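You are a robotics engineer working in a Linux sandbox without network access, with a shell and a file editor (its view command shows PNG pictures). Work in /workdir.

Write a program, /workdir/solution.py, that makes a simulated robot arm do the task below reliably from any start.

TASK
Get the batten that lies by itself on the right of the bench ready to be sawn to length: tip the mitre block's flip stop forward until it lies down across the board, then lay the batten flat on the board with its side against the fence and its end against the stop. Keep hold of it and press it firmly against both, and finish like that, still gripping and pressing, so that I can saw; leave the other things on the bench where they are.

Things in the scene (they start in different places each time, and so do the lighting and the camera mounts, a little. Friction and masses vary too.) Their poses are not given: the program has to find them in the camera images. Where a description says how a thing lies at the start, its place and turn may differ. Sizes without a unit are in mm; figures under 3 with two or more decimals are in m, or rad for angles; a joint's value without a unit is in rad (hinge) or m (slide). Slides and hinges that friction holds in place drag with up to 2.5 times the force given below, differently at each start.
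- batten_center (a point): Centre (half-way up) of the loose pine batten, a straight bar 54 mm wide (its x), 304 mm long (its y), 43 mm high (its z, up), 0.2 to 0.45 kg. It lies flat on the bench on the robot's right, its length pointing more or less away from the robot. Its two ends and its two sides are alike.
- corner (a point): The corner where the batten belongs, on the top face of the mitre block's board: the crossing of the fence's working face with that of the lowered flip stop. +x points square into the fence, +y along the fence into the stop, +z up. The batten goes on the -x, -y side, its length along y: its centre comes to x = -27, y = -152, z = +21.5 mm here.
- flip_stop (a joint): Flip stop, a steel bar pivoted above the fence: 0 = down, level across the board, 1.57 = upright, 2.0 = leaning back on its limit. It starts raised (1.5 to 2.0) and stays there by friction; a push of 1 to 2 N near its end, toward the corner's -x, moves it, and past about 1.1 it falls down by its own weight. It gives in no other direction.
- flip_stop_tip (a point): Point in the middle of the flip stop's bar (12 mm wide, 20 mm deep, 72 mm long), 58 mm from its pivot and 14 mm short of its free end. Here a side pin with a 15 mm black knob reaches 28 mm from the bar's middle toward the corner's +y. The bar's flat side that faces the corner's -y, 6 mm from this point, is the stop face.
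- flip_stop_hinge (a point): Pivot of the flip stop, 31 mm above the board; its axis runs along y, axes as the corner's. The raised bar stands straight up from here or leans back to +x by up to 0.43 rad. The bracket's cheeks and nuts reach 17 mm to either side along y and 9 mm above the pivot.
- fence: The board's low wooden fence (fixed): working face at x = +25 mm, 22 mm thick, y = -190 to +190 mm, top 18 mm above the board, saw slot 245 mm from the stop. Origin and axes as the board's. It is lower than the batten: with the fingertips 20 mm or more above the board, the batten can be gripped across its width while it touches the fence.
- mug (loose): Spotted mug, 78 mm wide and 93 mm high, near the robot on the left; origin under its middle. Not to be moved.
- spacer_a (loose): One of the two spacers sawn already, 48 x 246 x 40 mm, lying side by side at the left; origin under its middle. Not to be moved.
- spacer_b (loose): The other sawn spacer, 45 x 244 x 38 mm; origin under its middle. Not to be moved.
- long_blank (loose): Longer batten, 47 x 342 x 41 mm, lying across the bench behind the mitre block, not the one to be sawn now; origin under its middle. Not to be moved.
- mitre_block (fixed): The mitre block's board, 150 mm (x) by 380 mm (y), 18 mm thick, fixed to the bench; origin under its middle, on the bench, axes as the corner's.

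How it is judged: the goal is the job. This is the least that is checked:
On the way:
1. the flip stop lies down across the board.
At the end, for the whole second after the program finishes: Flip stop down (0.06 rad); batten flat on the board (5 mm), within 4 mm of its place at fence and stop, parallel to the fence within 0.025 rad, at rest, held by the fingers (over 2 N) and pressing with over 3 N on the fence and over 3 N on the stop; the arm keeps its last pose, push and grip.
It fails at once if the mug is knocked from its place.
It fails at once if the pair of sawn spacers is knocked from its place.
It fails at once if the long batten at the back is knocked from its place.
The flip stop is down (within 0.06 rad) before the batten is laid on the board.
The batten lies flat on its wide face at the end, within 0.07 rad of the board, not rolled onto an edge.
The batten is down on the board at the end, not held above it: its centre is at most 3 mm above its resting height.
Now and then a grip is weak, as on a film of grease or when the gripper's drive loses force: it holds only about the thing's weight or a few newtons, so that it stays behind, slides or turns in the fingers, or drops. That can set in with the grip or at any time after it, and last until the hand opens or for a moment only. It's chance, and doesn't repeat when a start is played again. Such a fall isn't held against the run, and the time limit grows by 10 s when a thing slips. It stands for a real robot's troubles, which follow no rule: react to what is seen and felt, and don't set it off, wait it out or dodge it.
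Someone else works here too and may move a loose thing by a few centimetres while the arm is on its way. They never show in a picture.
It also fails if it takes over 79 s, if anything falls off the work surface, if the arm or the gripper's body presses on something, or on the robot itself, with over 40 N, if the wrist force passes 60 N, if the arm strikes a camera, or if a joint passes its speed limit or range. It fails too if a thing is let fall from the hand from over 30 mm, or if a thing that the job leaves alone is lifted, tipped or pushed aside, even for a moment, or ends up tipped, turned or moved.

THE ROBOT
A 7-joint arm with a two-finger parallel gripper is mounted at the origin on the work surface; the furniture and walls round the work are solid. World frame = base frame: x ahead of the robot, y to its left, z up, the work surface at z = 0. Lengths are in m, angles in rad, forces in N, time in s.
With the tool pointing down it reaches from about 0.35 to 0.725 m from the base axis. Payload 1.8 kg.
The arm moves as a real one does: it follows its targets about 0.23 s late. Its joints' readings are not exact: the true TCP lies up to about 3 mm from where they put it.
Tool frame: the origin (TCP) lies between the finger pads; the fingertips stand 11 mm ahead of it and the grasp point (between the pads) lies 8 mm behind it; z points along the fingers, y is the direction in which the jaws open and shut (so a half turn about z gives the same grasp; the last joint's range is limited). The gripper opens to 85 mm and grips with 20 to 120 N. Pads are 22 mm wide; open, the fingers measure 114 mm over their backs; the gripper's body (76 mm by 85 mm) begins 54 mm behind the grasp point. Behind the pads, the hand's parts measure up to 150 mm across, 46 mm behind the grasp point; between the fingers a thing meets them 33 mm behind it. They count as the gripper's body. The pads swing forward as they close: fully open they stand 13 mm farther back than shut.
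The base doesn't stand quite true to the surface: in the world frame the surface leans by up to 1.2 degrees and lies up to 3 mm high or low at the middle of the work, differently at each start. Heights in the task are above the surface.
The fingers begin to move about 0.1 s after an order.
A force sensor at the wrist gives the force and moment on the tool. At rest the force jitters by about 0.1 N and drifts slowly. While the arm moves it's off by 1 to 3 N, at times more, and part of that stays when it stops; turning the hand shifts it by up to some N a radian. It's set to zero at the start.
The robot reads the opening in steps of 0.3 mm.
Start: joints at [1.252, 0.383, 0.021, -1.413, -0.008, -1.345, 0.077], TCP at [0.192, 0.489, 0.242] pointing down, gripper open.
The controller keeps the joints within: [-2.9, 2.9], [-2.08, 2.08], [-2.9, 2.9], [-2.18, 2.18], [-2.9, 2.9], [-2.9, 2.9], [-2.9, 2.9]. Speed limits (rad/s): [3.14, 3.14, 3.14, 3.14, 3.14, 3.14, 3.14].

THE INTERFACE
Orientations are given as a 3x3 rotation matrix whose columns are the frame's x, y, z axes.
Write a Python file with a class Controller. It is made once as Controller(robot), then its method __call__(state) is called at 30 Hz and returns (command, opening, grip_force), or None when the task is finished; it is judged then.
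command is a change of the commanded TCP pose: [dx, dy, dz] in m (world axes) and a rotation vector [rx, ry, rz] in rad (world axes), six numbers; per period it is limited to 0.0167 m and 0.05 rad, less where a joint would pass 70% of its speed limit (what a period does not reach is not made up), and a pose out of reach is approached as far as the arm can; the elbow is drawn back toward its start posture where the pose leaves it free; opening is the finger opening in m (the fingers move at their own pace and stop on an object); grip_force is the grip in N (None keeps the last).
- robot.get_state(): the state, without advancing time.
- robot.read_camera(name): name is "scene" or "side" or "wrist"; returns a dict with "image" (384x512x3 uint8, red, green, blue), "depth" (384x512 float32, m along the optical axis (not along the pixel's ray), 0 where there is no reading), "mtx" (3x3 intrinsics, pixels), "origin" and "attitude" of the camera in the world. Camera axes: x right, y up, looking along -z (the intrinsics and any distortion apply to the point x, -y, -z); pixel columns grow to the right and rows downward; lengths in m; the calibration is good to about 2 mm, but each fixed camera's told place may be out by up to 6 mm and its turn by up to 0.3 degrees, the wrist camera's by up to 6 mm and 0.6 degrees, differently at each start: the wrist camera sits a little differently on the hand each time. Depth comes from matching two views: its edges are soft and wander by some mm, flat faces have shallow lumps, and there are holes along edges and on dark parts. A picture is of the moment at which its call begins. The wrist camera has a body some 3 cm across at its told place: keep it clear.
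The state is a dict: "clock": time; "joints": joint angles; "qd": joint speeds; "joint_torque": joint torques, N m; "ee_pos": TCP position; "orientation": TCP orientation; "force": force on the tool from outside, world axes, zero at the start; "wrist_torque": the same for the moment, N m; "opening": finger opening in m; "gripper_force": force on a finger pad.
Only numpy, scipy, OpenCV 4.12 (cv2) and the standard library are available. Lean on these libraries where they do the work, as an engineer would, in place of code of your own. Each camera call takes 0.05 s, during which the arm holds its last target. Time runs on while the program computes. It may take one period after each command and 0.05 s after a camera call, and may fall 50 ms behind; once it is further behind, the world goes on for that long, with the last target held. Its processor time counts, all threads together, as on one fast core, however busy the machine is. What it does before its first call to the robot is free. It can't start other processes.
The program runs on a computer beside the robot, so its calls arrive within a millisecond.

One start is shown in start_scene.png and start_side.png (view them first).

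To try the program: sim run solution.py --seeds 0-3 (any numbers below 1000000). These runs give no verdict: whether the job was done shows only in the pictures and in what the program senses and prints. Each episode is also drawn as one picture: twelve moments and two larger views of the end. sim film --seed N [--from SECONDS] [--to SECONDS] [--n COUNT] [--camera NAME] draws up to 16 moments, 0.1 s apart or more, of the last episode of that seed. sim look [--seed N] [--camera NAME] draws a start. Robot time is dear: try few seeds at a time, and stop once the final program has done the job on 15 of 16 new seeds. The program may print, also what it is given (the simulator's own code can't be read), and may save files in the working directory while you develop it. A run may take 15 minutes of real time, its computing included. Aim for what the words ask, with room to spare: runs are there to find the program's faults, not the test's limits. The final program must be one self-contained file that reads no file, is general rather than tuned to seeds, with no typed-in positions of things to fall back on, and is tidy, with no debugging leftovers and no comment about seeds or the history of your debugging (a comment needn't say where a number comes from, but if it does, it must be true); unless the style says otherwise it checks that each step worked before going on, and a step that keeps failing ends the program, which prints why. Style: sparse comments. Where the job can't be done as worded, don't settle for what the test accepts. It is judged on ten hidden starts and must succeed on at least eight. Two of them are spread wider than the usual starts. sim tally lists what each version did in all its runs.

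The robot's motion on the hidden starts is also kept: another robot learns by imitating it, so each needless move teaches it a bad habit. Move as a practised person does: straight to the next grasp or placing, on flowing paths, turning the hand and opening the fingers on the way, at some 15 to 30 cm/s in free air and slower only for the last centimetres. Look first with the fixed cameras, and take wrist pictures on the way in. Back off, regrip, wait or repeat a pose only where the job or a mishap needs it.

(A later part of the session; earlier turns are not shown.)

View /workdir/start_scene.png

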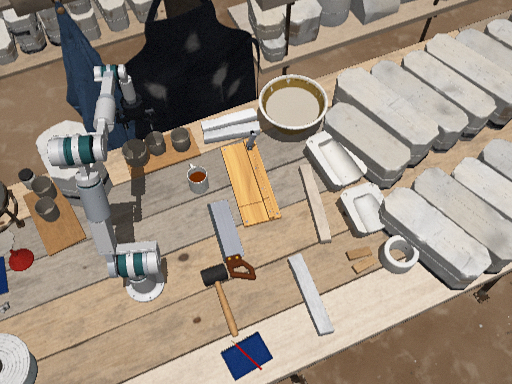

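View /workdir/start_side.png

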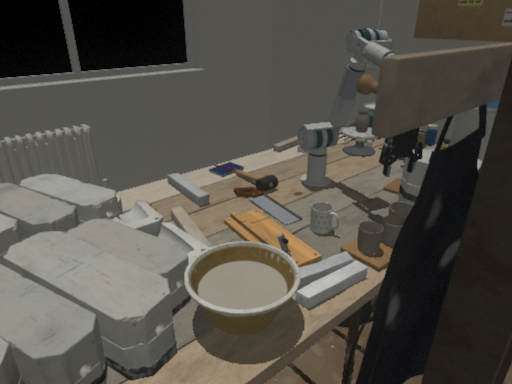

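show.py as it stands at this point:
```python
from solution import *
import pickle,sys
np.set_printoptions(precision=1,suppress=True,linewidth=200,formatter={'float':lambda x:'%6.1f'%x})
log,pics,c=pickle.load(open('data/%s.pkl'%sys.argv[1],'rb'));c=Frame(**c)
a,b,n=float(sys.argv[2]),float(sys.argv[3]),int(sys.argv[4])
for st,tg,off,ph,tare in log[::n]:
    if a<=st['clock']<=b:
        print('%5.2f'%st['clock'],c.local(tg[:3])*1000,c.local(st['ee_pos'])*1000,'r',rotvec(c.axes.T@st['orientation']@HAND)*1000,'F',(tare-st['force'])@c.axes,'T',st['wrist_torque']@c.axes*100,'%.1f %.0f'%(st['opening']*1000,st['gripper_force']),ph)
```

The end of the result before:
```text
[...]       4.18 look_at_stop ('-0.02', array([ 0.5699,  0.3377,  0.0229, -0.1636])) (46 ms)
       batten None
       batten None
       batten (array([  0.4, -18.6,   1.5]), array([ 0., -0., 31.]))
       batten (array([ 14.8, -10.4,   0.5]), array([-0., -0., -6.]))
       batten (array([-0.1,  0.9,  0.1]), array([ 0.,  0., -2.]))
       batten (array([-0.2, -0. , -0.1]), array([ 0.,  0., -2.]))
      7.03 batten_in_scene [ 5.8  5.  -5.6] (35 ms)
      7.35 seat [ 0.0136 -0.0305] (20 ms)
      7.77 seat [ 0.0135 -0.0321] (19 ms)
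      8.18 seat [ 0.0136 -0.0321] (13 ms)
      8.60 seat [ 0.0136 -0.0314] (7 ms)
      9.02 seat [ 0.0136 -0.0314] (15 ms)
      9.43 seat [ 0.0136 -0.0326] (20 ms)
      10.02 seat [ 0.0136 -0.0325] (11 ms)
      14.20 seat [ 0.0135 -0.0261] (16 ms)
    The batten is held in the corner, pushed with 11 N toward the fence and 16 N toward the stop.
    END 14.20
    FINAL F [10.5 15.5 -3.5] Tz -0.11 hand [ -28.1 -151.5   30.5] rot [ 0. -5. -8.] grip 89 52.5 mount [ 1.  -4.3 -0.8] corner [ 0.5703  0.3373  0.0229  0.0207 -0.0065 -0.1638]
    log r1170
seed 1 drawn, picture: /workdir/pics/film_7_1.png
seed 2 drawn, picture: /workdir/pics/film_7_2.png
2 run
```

```bash
cd /workdir; python3 show.py r1734 9.6 15 3;python3 show.py r1170 9.8 14.4 3; python3 show.py r1170 2.4 4.6 3
```

View /workdir/pics/film_7_2.png

```text
 9.69 [ -32.4 -165.4   36.6] [ -33.8 -194.8   45.2] r [   2.2   -0.2    9.3] F [  -1.5   -0.8    8.3] T [   4.2   -4.5   -2.6] 52.5 89 carry/follow
 9.79 [ -32.0 -164.0   35.0] [ -33.5 -178.7   42.4] r [   2.5   -0.6    6.5] F [  -0.4   -0.5    7.4] T [   0.4   -3.7   -0.9] 52.5 89 carry/wait
 9.89 [ -32.0 -164.0   35.0] [ -33.8 -170.3   40.2] r [   3.2   -1.1   -0.6] F [  -0.6   -1.3    9.0] T [   8.5   -3.1   -2.1] 52.5 89 carry/wait
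 9.99 [ -32.0 -164.0   35.0] [ -34.3 -170.1   39.4] r [  -3.3   -1.7   -5.1] F [  -0.1   -0.1    9.4] T [  -4.8   -2.7   -1.5] 52.5 89 carry/wait
10.14 [ -31.2 -164.0   34.5] [ -34.3 -168.2   38.3] r [  -2.9   -2.6   -7.9] F [  -0.1    0.3   -0.4] T [   1.8   -5.4   -2.3] 52.5 89 press
10.24 [ -30.0 -164.0   33.7] [ -34.4 -167.8   37.1] r [  -3.3   -1.2   -7.6] F [  -0.1    0.1   -0.5] T [  -0.3   -4.1   -2.7] 52.5 89 press
10.34 [ -28.8 -164.1   32.9] [ -34.8 -167.6   35.4] r [  -2.8    1.7   -7.8] F [  -0.2    0.2   -0.2] T [  -0.4   -4.1   -2.1] 52.5 89 press
10.44 [ -27.6 -164.1   32.1] [ -35.3 -167.4   33.4] r [  -2.0    5.0   -8.3] F [  -0.0   -0.0   -0.7] T [  -0.5   -5.8   -2.0] 52.5 89 press
10.54 [ -26.4 -164.0   31.8] [ -35.1 -167.2   32.5] r [  -1.3    8.0   -8.7] F [   0.4   -0.2    0.0] T [   0.5   -2.1   -2.1] 52.5 89 press
10.64 [ -25.2 -164.0   31.5] [ -33.0 -167.3   32.3] r [  -1.3    5.3   -8.4] F [   0.1    0.4    0.1] T [  -0.2   -5.3   -2.0] 52.5 89 press
10.74 [ -24.1 -164.1   31.2] [ -30.5 -166.7   32.1] r [  -0.3    0.7   -7.5] F [  -0.1    0.1   -0.1] T [   0.1   -4.4   -2.4] 52.5 89 press
10.84 [ -22.9 -164.0   31.0] [ -28.6 -165.8   31.8] r [   1.1   -2.1   -5.9] F [  -0.3   -0.5   -0.4] T [   1.8    5.8   -2.4] 52.5 89 press
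10.94 [ -21.8 -163.9   30.7] [ -28.5 -165.8   31.5] r [   1.0    0.8   -6.1] F [   1.5   -0.2   -0.9] T [  -2.7   32.6   -2.4] 52.5 89 press
11.04 [ -21.0 -163.9   30.5] [ -28.5 -165.7   30.6] r [   2.1    2.9   -6.1] F [   4.3   -0.0   -0.9] T [  -0.4   79.9   -0.8] 52.5 89 press
11.14 [ -20.5 -163.8   30.3] [ -28.4 -165.8   29.9] r [   3.4    5.0   -6.1] F [   6.5   -0.5   -1.2] T [   2.4  122.6   -0.7] 52.5 89 press
11.24 [ -20.2 -163.6   30.1] [ -28.4 -165.9   29.4] r [   4.3    6.3   -6.1] F [   7.8   -0.8   -1.4] T [   7.7  140.5   -0.7] 52.5 89 press
11.34 [ -20.0 -162.7   30.0] [ -28.3 -166.0   29.0] r [   4.4    7.0   -6.1] F [   8.8   -0.5   -2.7] T [  10.0  153.4   -1.5] 52.5 89 press
11.44 [ -19.8 -160.2   29.9] [ -28.3 -166.0   29.0] r [   4.3    7.1   -6.1] F [   8.9   -0.4   -3.2] T [  12.2  159.1   -0.7] 52.5 89 press
11.54 [ -19.7 -157.7   29.9] [ -28.3 -166.0   29.0] r [   3.5    7.3   -6.1] F [   9.4   -0.5   -3.3] T [  11.0  166.6   -0.8] 52.5 89 press
11.64 [ -19.8 -155.2   29.8] [ -28.3 -166.0   29.0] r [   1.2    7.3   -6.0] F [  11.1    0.8   -3.3] T [   5.8  201.5   -2.8] 52.5 89 press
11.74 [ -20.0 -152.7   29.7] [ -28.3 -166.0   29.0] r [  -0.9    6.5   -6.3] F [  11.9    0.9   -1.5] T [  15.5  226.7    9.7] 52.5 89 press
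11.84 [ -20.3 -150.2   29.6] [ -28.3 -166.0   29.0] r [  -4.6    5.2   -6.7] F [  12.7    1.6   -3.3] T [  25.3  231.0   22.7] 52.5 89 press
11.94 [ -20.6 -147.7   29.6] [ -28.3 -166.0   28.9] r [  -9.0    4.1   -6.9] F [  12.6    2.4   -6.6] T [  30.0  247.1   24.0] 52.5 89 press
12.04 [ -20.8 -145.2   29.9] [ -28.4 -166.0   28.9] r [ -12.9    3.0   -6.7] F [  11.5    3.9   -8.5] T [  25.8  266.3   18.2] 52.5 90 press
12.14 [ -21.1 -142.7   30.2] [ -28.4 -165.5   29.0] r [ -14.8    1.4   -6.7] F [  11.7    4.3   -7.7] T [  21.6  254.5   16.8] 52.5 90 press
12.24 [ -21.2 -140.2   30.5] [ -28.4 -163.4   29.1] r [ -12.5   -0.3   -6.8] F [  11.2    3.5   -7.5] T [  18.2  242.6   21.5] 52.5 90 press
12.34 [ -21.3 -137.7   30.6] [ -28.5 -161.5   29.2] r [ -10.6   -1.5   -6.9] F [  10.3    3.8   -5.8] T [  11.4  227.3   24.5] 52.5 90 press
12.44 [ -21.3 -135.2   30.7] [ -28.5 -159.2   29.2] r [  -8.1   -2.1   -6.8] F [  10.1    3.5   -5.5] T [   2.3  216.6   23.1] 52.5 89 press
12.54 [ -21.4 -132.7   30.8] [ -28.4 -156.1   29.1] r [  -4.8   -2.2   -6.7] F [  10.2    2.7   -4.7] T [  -5.7  212.4   18.9] 52.5 89 press
12.64 [ -21.4 -130.2   30.9] [ -28.4 -153.8   29.0] r [  -3.0   -2.2   -6.5] F [  10.3    2.7   -4.5] T [ -14.5  214.5   15.0] 52.5 89 press
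12.74 [ -21.4 -127.7   30.9] [ -28.4 -151.6   29.0] r [  -1.9   -2.0   -6.4] F [  10.9    3.2   -4.7] T [ -20.3  221.7   12.0] 52.5 89 press
12.84 [ -21.5 -125.2   30.9] [ -28.4 -151.4   29.0] r [  -5.3   -1.7   -6.1] F [  10.6    4.4   -3.0] T [ -33.3  216.8    1.2] 52.5 89 press
12.94 [ -21.6 -122.7   30.8] [ -28.3 -151.4   29.1] r [  -9.8   -1.3   -5.9] F [  10.6    5.7   -2.6] T [ -33.7  224.6   -4.5] 52.5 89 press
13.04 [ -21.7 -120.2   30.7] [ -28.3 -151.3   29.2] r [ -13.2   -1.1   -5.9] F [  11.2    7.2   -3.2] T [ -48.6  231.2   -4.9] 52.5 89 press
13.14 [ -21.9 -117.7   30.7] [ -28.3 -151.3   29.3] r [ -15.7   -0.9   -5.8] F [  11.4    8.5   -3.9] T [ -60.3  238.0   -6.3] 52.5 89 press
13.24 [ -22.0 -115.3   30.7] [ -28.3 -151.3   29.6] r [ -17.6   -1.0   -5.8] F [  11.1    9.6   -3.7] T [ -76.9  236.4   -6.6] 52.5 89 press
13.34 [ -22.1 -113.2   30.6] [ -28.3 -151.3   29.8] r [ -18.6   -1.2   -5.8] F [  10.6    9.9   -3.6] T [ -91.5  233.9   -6.3] 52.5 89 press
13.44 [ -22.2 -111.2   30.6] [ -28.3 -151.3   30.0] r [ -19.0   -1.4   -5.9] F [  10.7   11.0   -3.2] T [-108.2  232.1   -6.2] 52.5 89 press
13.54 [ -22.3 -109.6   30.5] [ -28.3 -151.3   30.1] r [ -19.5   -1.3   -5.8] F [  10.4   11.8   -3.3] T [-125.9  228.0   -6.8] 52.5 89 press
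13.64 [ -22.3 -108.2   30.5] [ -28.3 -151.2   30.2] r [ -20.2   -1.2   -5.8] F [  10.5   12.9   -3.0] T [-147.3  225.4   -6.9] 52.5 89 press
13.74 [ -22.4 -107.3   30.4] [ -28.3 -151.2   30.3] r [ -20.8   -1.0   -5.8] F [  10.5   14.3   -3.2] T [-168.9  224.0   -7.2] 52.5 89 press
13.84 [ -22.5 -106.5   30.3] [ -28.3 -151.2   30.4] r [ -20.1   -0.9   -5.8] F [  10.6   14.8   -2.5] T [-186.1  220.8   -5.8] 52.5 89 press
13.94 [ -22.5 -105.9   30.2] [ -28.3 -151.2   30.4] r [ -18.1   -0.9   -5.8] F [  10.6   14.9   -2.8] T [-201.7  219.0   -6.2] 52.5 89 press
14.04 [ -22.6 -105.4   30.2] [ -28.3 -151.2   30.4] r [ -15.5   -0.9   -5.8] F [  10.5   15.0   -3.5] T [-216.0  216.8   -4.8] 52.5 89 press
14.14 [ -22.6 -104.7   30.2] [ -28.3 -151.2   30.4] r [ -12.8   -0.9   -5.7] F [  10.7   14.9   -3.7] T [-229.1  215.4   -9.9] 52.5 89 press
14.24 [ -22.7 -104.1   30.1] [ -28.3 -151.2   30.4] r [ -10.2   -1.0   -5.5] F [  10.3   14.7   -3.9] T [-241.8  211.6  -14.9] 52.5 89 press
14.34 [ -22.7 -103.4   30.1] [ -28.3 -151.2   30.3] r [  -8.1   -1.0   -5.4] F [  10.3   14.9   -3.7] T [-253.2  207.3  -18.6] 52.5 89 press
14.44 [ -22.7 -102.9   30.1] [ -28.3 -151.1   30.2] r [  -6.4   -1.0   -5.3] F [  10.1   15.2   -2.7] T [-260.8  201.2  -19.9] 52.5 89 press
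14.54 [ -22.7 -102.3   30.0] [ -28.3 -151.1   30.1] r [  -5.2   -0.9   -5.2] F [   9.5   15.4   -3.0] T [-268.9  195.1  -22.3] 52.5 89 press
14.69 [ -22.7 -102.3   30.0] [ -28.4 -151.1   30.0] r [  -4.2   -0.9   -5.2] F [   9.3   16.0   -2.3] T [-277.2  188.0  -24.2] 52.5 89 
14.79 [ -22.7 -102.3   30.0] [ -28.4 -151.1   30.0] r [  -3.8   -0.9   -5.1] F [   9.0   16.0   -2.4] T [-281.8  185.8  -24.5] 52.5 89 
14.89 [ -22.7 -102.3   30.0] [ -28.3 -151.1   30.0] r [  -3.7   -0.9   -5.1] F [   8.8   15.9   -2.0] T [-282.7  184.2  -25.8] 52.5 89 
14.99 [ -22.7 -102.3   30.0] [ -28.4 -151.1   30.0] r [  -3.6   -0.9   -5.1] F [   8.8   15.8   -2.3] T [-284.6  183.0  -27.6] 52.5 89 
 9.82 [ -32.0 -164.0   35.0] [ -34.4 -175.2   40.5] r [   3.6   -3.2    2.4] F [   0.2    0.6    9.4] T [  10.3    6.4    0.4] 52.5 89 carry/wait
 9.92 [ -32.0 -164.0   35.0] [ -31.6 -170.0   37.6] r [  -0.9   -5.4    4.8] F [  -0.6    1.7    8.5] T [  -0.7   -0.2   -0.8] 52.5 89 carry/wait
10.02 [ -31.6 -164.0   34.7] [ -31.0 -166.8   35.6] r [  -1.3   -3.7    2.7] F [   0.0    0.0    0.0] T [   0.8    1.6    0.3] 52.5 89 press
10.17 [ -30.4 -164.1   33.9] [ -30.3 -164.6   34.5] r [  -1.8   -3.0    2.1] F [  -0.3    0.3    0.0] T [  -1.5    0.5    0.2] 52.5 89 press
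10.27 [ -29.2 -164.3   33.1] [ -29.9 -163.8   33.9] r [  -1.6   -2.4    2.3] F [  -0.5    0.7    0.2] T [  -3.4    1.8   -0.7] 52.5 89 press
10.37 [ -28.0 -164.4   32.3] [ -29.6 -162.5   33.1] r [  -0.3   -1.2    0.9] F [  -0.1    0.3   -0.0] T [  -0.3    2.6   -0.6] 52.5 89 press
10.47 [ -26.8 -164.5   32.1] [ -28.7 -162.3   32.4] r [   0.3   -0.4   -4.8] F [  -0.1    0.3    0.0] T [  -2.8    4.2   -9.0] 52.5 89 press
10.57 [ -25.6 -164.5   31.8] [ -28.9 -163.5   31.6] r [  -1.7    4.8   -2.4] F [   0.4    0.8    0.6] T [  -5.5   10.5   -6.9] 52.5 89 press
10.67 [ -24.6 -164.7   31.5] [ -28.3 -163.0   31.0] r [   1.8    6.8   -5.6] F [   1.2    0.2   -0.6] T [  -2.2   31.5  -22.8] 52.5 89 press
10.77 [ -23.7 -164.8   31.4] [ -27.9 -162.6   30.6] r [   4.5    8.4   -7.6] F [   3.6    1.1   -3.4] T [  -8.5   73.2  -35.3] 52.5 89 press
10.87 [ -23.2 -163.2   31.5] [ -27.9 -162.6   30.6] r [   5.0    9.5   -7.6] F [   7.1    1.7   -7.0] T [ -22.7  125.0  -38.8] 52.5 89 press
10.97 [ -23.0 -160.7   31.8] [ -27.9 -162.6   30.6] r [   4.7   10.0   -7.6] F [   9.2    2.4   -9.4] T [ -36.1  159.1  -37.1] 52.5 90 press
11.07 [ -23.1 -158.2   32.3] [ -27.9 -162.6   30.6] r [   3.4   10.2   -7.8] F [  11.6    4.1  -11.5] T [ -54.0  203.0  -29.9] 52.5 90 press
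11.17 [ -23.4 -155.7   32.9] [ -27.9 -162.5   30.5] r [  -0.2    9.2   -7.8] F [  13.1    6.2  -12.5] T [ -78.0  230.2  -29.9] 52.5 90 press
11.27 [ -23.6 -153.2   33.4] [ -27.9 -160.4   30.5] r [  -0.2    7.4   -8.0] F [  10.9    5.0   -9.2] T [ -57.5  197.6  -23.9] 52.5 90 press
11.37 [ -23.5 -150.7   33.5] [ -27.9 -157.4   30.5] r [   0.8    5.4   -8.1] F [   8.7    4.0   -5.4] T [ -36.4  163.3  -21.6] 52.5 89 press
11.47 [ -23.3 -148.2   33.6] [ -28.0 -154.7   30.4] r [   1.6    3.3   -8.2] F [   7.9    3.2   -3.5] T [ -29.3  152.1  -18.8] 52.5 89 press
11.57 [ -23.1 -145.7   33.5] [ -28.0 -152.1   30.4] r [   2.0    1.8   -8.3] F [   7.9    3.0   -2.5] T [ -28.1  150.9  -16.1] 52.5 89 press
11.67 [ -23.0 -143.2   33.5] [ -28.0 -151.7   30.3] r [  -1.8    1.1   -8.2] F [  10.8    6.5   -6.1] T [ -74.6  215.5  -17.7] 52.5 89 press
11.77 [ -23.3 -140.7   33.8] [ -28.0 -151.7   30.3] r [  -5.0    1.7   -8.6] F [  13.0    8.1   -8.2] T [ -92.6  240.8   -5.3] 52.5 90 press
11.87 [ -23.8 -138.4   34.1] [ -27.9 -151.7   30.4] r [  -6.9    2.9   -8.7] F [  14.2    9.4   -9.2] T [-108.5  266.3   -0.3] 52.5 90 press
11.97 [ -24.4 -136.3   34.5] [ -27.9 -151.6   30.4] r [  -8.3    3.6   -8.7] F [  15.1   10.5   -9.3] T [-121.5  285.6   -2.3] 52.5 90 press
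12.07 [ -25.0 -134.4   34.8] [ -27.9 -151.6   30.4] r [  -8.8    3.4   -8.7] F [  15.1   10.8   -7.7] T [-117.5  293.1   -1.3] 52.5 90 press
12.17 [ -25.5 -132.5   35.0] [ -27.9 -151.7   30.4] r [  -9.7    2.7   -8.7] F [  14.5   10.3   -5.5] T [-113.7  283.9   -1.8] 52.5 89 press
12.27 [ -26.0 -130.8   35.0] [ -27.9 -151.6   30.4] r [ -11.3    1.9   -8.8] F [  13.6   11.5   -4.8] T [-118.8  277.7   -1.2] 52.5 89 press
12.37 [ -26.4 -129.3   35.0] [ -27.9 -151.6   30.4] r [ -12.8    1.3   -8.7] F [  13.5   12.5   -4.0] T [-131.6  278.0   -4.0] 52.5 89 press
12.47 [ -26.8 -128.2   35.1] [ -28.0 -151.6   30.4] r [ -13.4    1.1   -8.6] F [  13.3   13.7   -4.5] T [-146.7  282.6   -3.8] 52.5 89 press
12.57 [ -27.3 -127.4   35.2] [ -27.9 -151.6   30.4] r [ -13.5    0.9   -8.7] F [  14.1   15.0   -5.5] T [-169.7  305.4   -4.8] 52.5 89 press
12.67 [ -27.9 -127.2   35.3] [ -27.9 -151.6   30.4] r [ -13.4    0.8   -8.7] F [  15.8   16.6   -7.0] T [-198.5  330.5   -4.8] 52.5 89 press
12.77 [ -28.7 -127.4   35.6] [ -27.9 -151.5   30.4] r [ -13.3    0.7   -8.7] F [  16.8   18.0   -8.8] T [-227.1  359.3   -4.4] 52.5 89 press
12.87 [ -29.5 -127.7   36.0] [ -27.9 -151.5   30.4] r [ -11.5    0.1   -8.7] F [  16.9   18.2   -9.4] T [-241.9  371.5   -5.0] 52.5 90 press
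12.97 [ -30.2 -128.1   36.3] [ -28.0 -151.5   30.4] r [  -8.2   -1.5   -8.7] F [  14.6   17.8   -7.7] T [-242.5  366.2   -3.3] 52.5 89 press
13.07 [ -30.6 -128.1   36.4] [ -28.0 -151.5   30.4] r [  -5.0   -3.4   -8.7] F [  13.4   16.9   -5.5] T [-241.7  341.5   -3.3] 52.5 89 press
13.17 [ -31.0 -127.9   36.5] [ -28.1 -151.5   30.5] r [  -2.2   -4.9   -8.7] F [  12.5   16.2   -4.6] T [-241.6  316.1   -1.9] 52.5 89 press
13.27 [ -31.2 -127.5   36.5] [ -28.1 -151.5   30.5] r [  -0.4   -5.8   -8.7] F [  12.0   15.5   -3.2] T [-239.8  300.1   -0.9] 52.5 89 press
13.37 [ -31.4 -127.1   36.4] [ -28.1 -151.5   30.5] r [   0.2   -6.1   -8.7] F [  11.8   15.4   -2.7] T [-238.3  290.8   -1.0] 52.5 89 press
13.47 [ -31.7 -126.6   36.3] [ -28.1 -151.5   30.5] r [   0.2   -6.1   -8.7] F [  12.2   15.5   -2.8] T [-240.5  292.7   -1.3] 52.5 89 press
13.57 [ -32.0 -126.2   36.3] [ -28.1 -151.5   30.5] r [   0.1   -5.9   -8.7] F [  12.9   15.6   -3.6] T [-244.9  298.1   -2.2] 52.5 89 press
13.67 [ -32.3 -125.9   36.3] [ -28.1 -151.5   30.5] r [   0.1   -5.8   -8.7] F [  12.6   16.1   -4.1] T [-250.2  299.4   -2.0] 52.5 89 press
13.77 [ -32.6 -125.7   36.3] [ -28.1 -151.5   30.5] r [   0.2   -5.7   -8.7] F [  12.9   16.2   -4.3] T [-255.6  300.0   -1.3] 52.5 89 press
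13.87 [ -33.0 -125.5   36.4] [ -28.1 -151.5   30.5] r [   0.3   -5.5   -8.7] F [  12.7   16.3   -4.8] T [-258.1  294.3   -1.2] 52.5 89 press
13.97 [ -33.3 -125.2   36.4] [ -28.1 -151.5   30.5] r [   0.3   -5.2   -8.6] F [  12.2   16.1   -4.7] T [-252.3  275.3   -3.0] 52.5 89 press
14.07 [ -33.4 -125.0   36.4] [ -28.1 -151.5   30.5] r [   0.4   -4.9   -8.5] F [  11.4   15.8   -4.1] T [-247.6  253.5   -6.9] 52.5 89 press
14.17 [ -33.6 -124.5   36.4] [ -28.1 -151.5   30.5] r [   0.5   -4.6   -8.4] F [  10.7   15.5   -3.8] T [-242.3  233.3   -9.9] 52.5 89 press
14.32 [ -33.6 -124.5   36.4] [ -28.1 -151.5   30.5] r [   0.5   -4.3   -8.3] F [   9.7   14.7   -3.5] T [-234.6  207.2  -12.9] 52.5 89 
 2.42 [  23.3    6.0   96.4] [  18.4    4.7  132.6] r [  -1.0    1.1  -11.8] F [   0.7    0.0    0.6] T [  -4.1   -0.4    0.4] 55.9 0 tip_stop/follow
 2.52 [  15.1    6.0   90.8] [  23.2    7.0  121.0] r [   3.3   -3.4   -4.7] F [  -0.8   -0.3   -0.7] T [   0.2   -4.7    0.9] 55.9 0 tip_stop/follow
 2.62 [   5.7    6.0   89.8] [  22.3    6.3  107.8] r [   3.0   -0.9   -3.1] F [  -0.3   -0.1    0.4] T [  -3.5   -1.5   -0.1] 55.9 0 tip_stop/follow
 2.72 [  -3.8    6.0   90.3] [  17.4    5.8   97.4] r [  -0.4    0.9    0.7] F [  -0.7   -0.3    0.3] T [  -1.1   -5.5    0.3] 55.9 0 tip_stop/follow
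 2.82 [ -13.4    6.0   90.3] [   9.0    6.1   89.7] r [  -2.3    6.0    2.0] F [  -0.5   -0.1    0.7] T [   2.4   -8.2    0.3] 55.9 0 tip_stop/follow
 2.92 [ -23.2    6.0   89.3] [   1.9    5.9   88.6] r [  -3.0    2.4    3.1] F [  -0.8   -0.6   -0.7] T [  -1.0  -13.8    0.8] 55.9 0 tip_stop/follow
 3.02 [ -33.0    6.0   87.5] [  -6.9    5.4   87.4] r [  -3.4    1.7    2.8] F [  -1.1    0.1   -0.5] T [  -1.4  -17.1    1.1] 55.9 0 tip_stop/follow
 3.12 [ -42.6    6.0   84.7] [ -16.1    5.5   86.8] r [  -3.0    0.6    2.5] F [  -1.0   -0.2   -1.1] T [  -4.4  -13.5    0.4] 55.9 0 tip_stop/follow
 3.22 [ -51.4    6.0   80.1] [ -26.5    5.8   85.2] r [  -2.1    2.0   -3.5] F [  -0.5    1.1   -0.4] T [  -5.5   -5.5   -0.1] 55.9 0 tip_stop/follow
 3.32 [ -58.1    6.0   73.3] [ -36.9    6.4   82.6] r [  -0.9    3.6   -8.9] F [  -0.5    0.5   -0.4] T [  -2.4   -1.0    1.1] 55.9 0 tip_stop/follow
 3.42 [ -62.3    6.0   65.7] [ -46.7    7.5   78.8] r [  -0.4    3.5   -5.8] F [  -0.3    0.0   -0.1] T [  -1.9    0.9   -0.2] 55.9 0 tip_stop/follow
 3.52 [ -64.7    6.0   58.2] [ -56.6    9.8   74.0] r [   3.0    6.4   -0.7] F [   0.1   -1.7   -0.5] T [   5.9    6.7   -0.3] 55.9 0 tip_stop/follow
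 3.62 [ -65.8    6.0   51.5] [ -60.2    7.0   68.7] r [  -1.1    2.5    1.1] F [   0.2    0.4   -0.5] T [  -1.7    0.7    0.5] 55.9 0 tip_stop/follow
 3.72 [ -65.6    4.7   52.9] [ -62.8    5.0   63.1] r [  -2.1    2.0   -0.2] F [   0.2   -0.6    0.5] T [  -2.1    2.6   -0.7] 55.9 0 grasp/follow
 3.82 [ -64.2   -1.1   60.1] [ -64.4    4.8   59.3] r [   0.0    0.5    0.0] F [   0.4   -1.5    0.0] T [  -1.3    1.6   -0.1] 55.9 0 grasp/follow
 3.92 [ -61.5  -12.7   71.2] [ -65.1    2.9   57.8] r [  -0.8    0.3    0.4] F [   0.1   -1.4    0.8] T [  -1.1   -0.2   -0.8] 55.9 0 grasp/follow
 4.02 [ -57.1  -31.5   84.3] [ -65.0   -0.3   61.7] r [   3.1   -0.0    3.0] F [   0.4   -1.8    1.7] T [   0.9    3.9    0.5] 55.9 0 grasp/follow
 4.12 [ -51.5  -55.9   96.7] [ -61.2   -9.9   70.2] r [   5.1   -4.4    6.4] F [   0.6   -1.0    0.1] T [   0.1    2.9    0.5] 55.9 0 grasp/follow
 4.27 [ -42.7  -94.3  110.8] [ -53.9  -36.5   86.4] r [   1.7   -5.9   12.4] F [  -0.9   -1.5    0.4] T [  -2.6    1.3   -0.5] 55.9 0 grasp/follow
 4.37 [ -36.8 -120.6  118.0] [ -49.5  -54.7   95.3] r [   3.0   -5.3   18.0] F [   0.5   -2.0    0.9] T [   3.1   -1.7    0.5] 59.7 0 grasp/follow
 4.47 [ -30.7 -147.1  124.1] [ -44.5  -78.3  104.8] r [   3.2   -4.1   30.5] F [   1.0   -2.6    0.3] T [   1.5    2.2    0.2] 73.4 0 grasp/follow
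 4.57 [ -24.7 -173.9  129.1] [ -36.9 -106.7  113.7] r [   0.8   -5.8   41.2] F [  -0.8   -1.9    0.6] T [  -2.9    0.7    0.1] 84.7 0 grasp/follow
```

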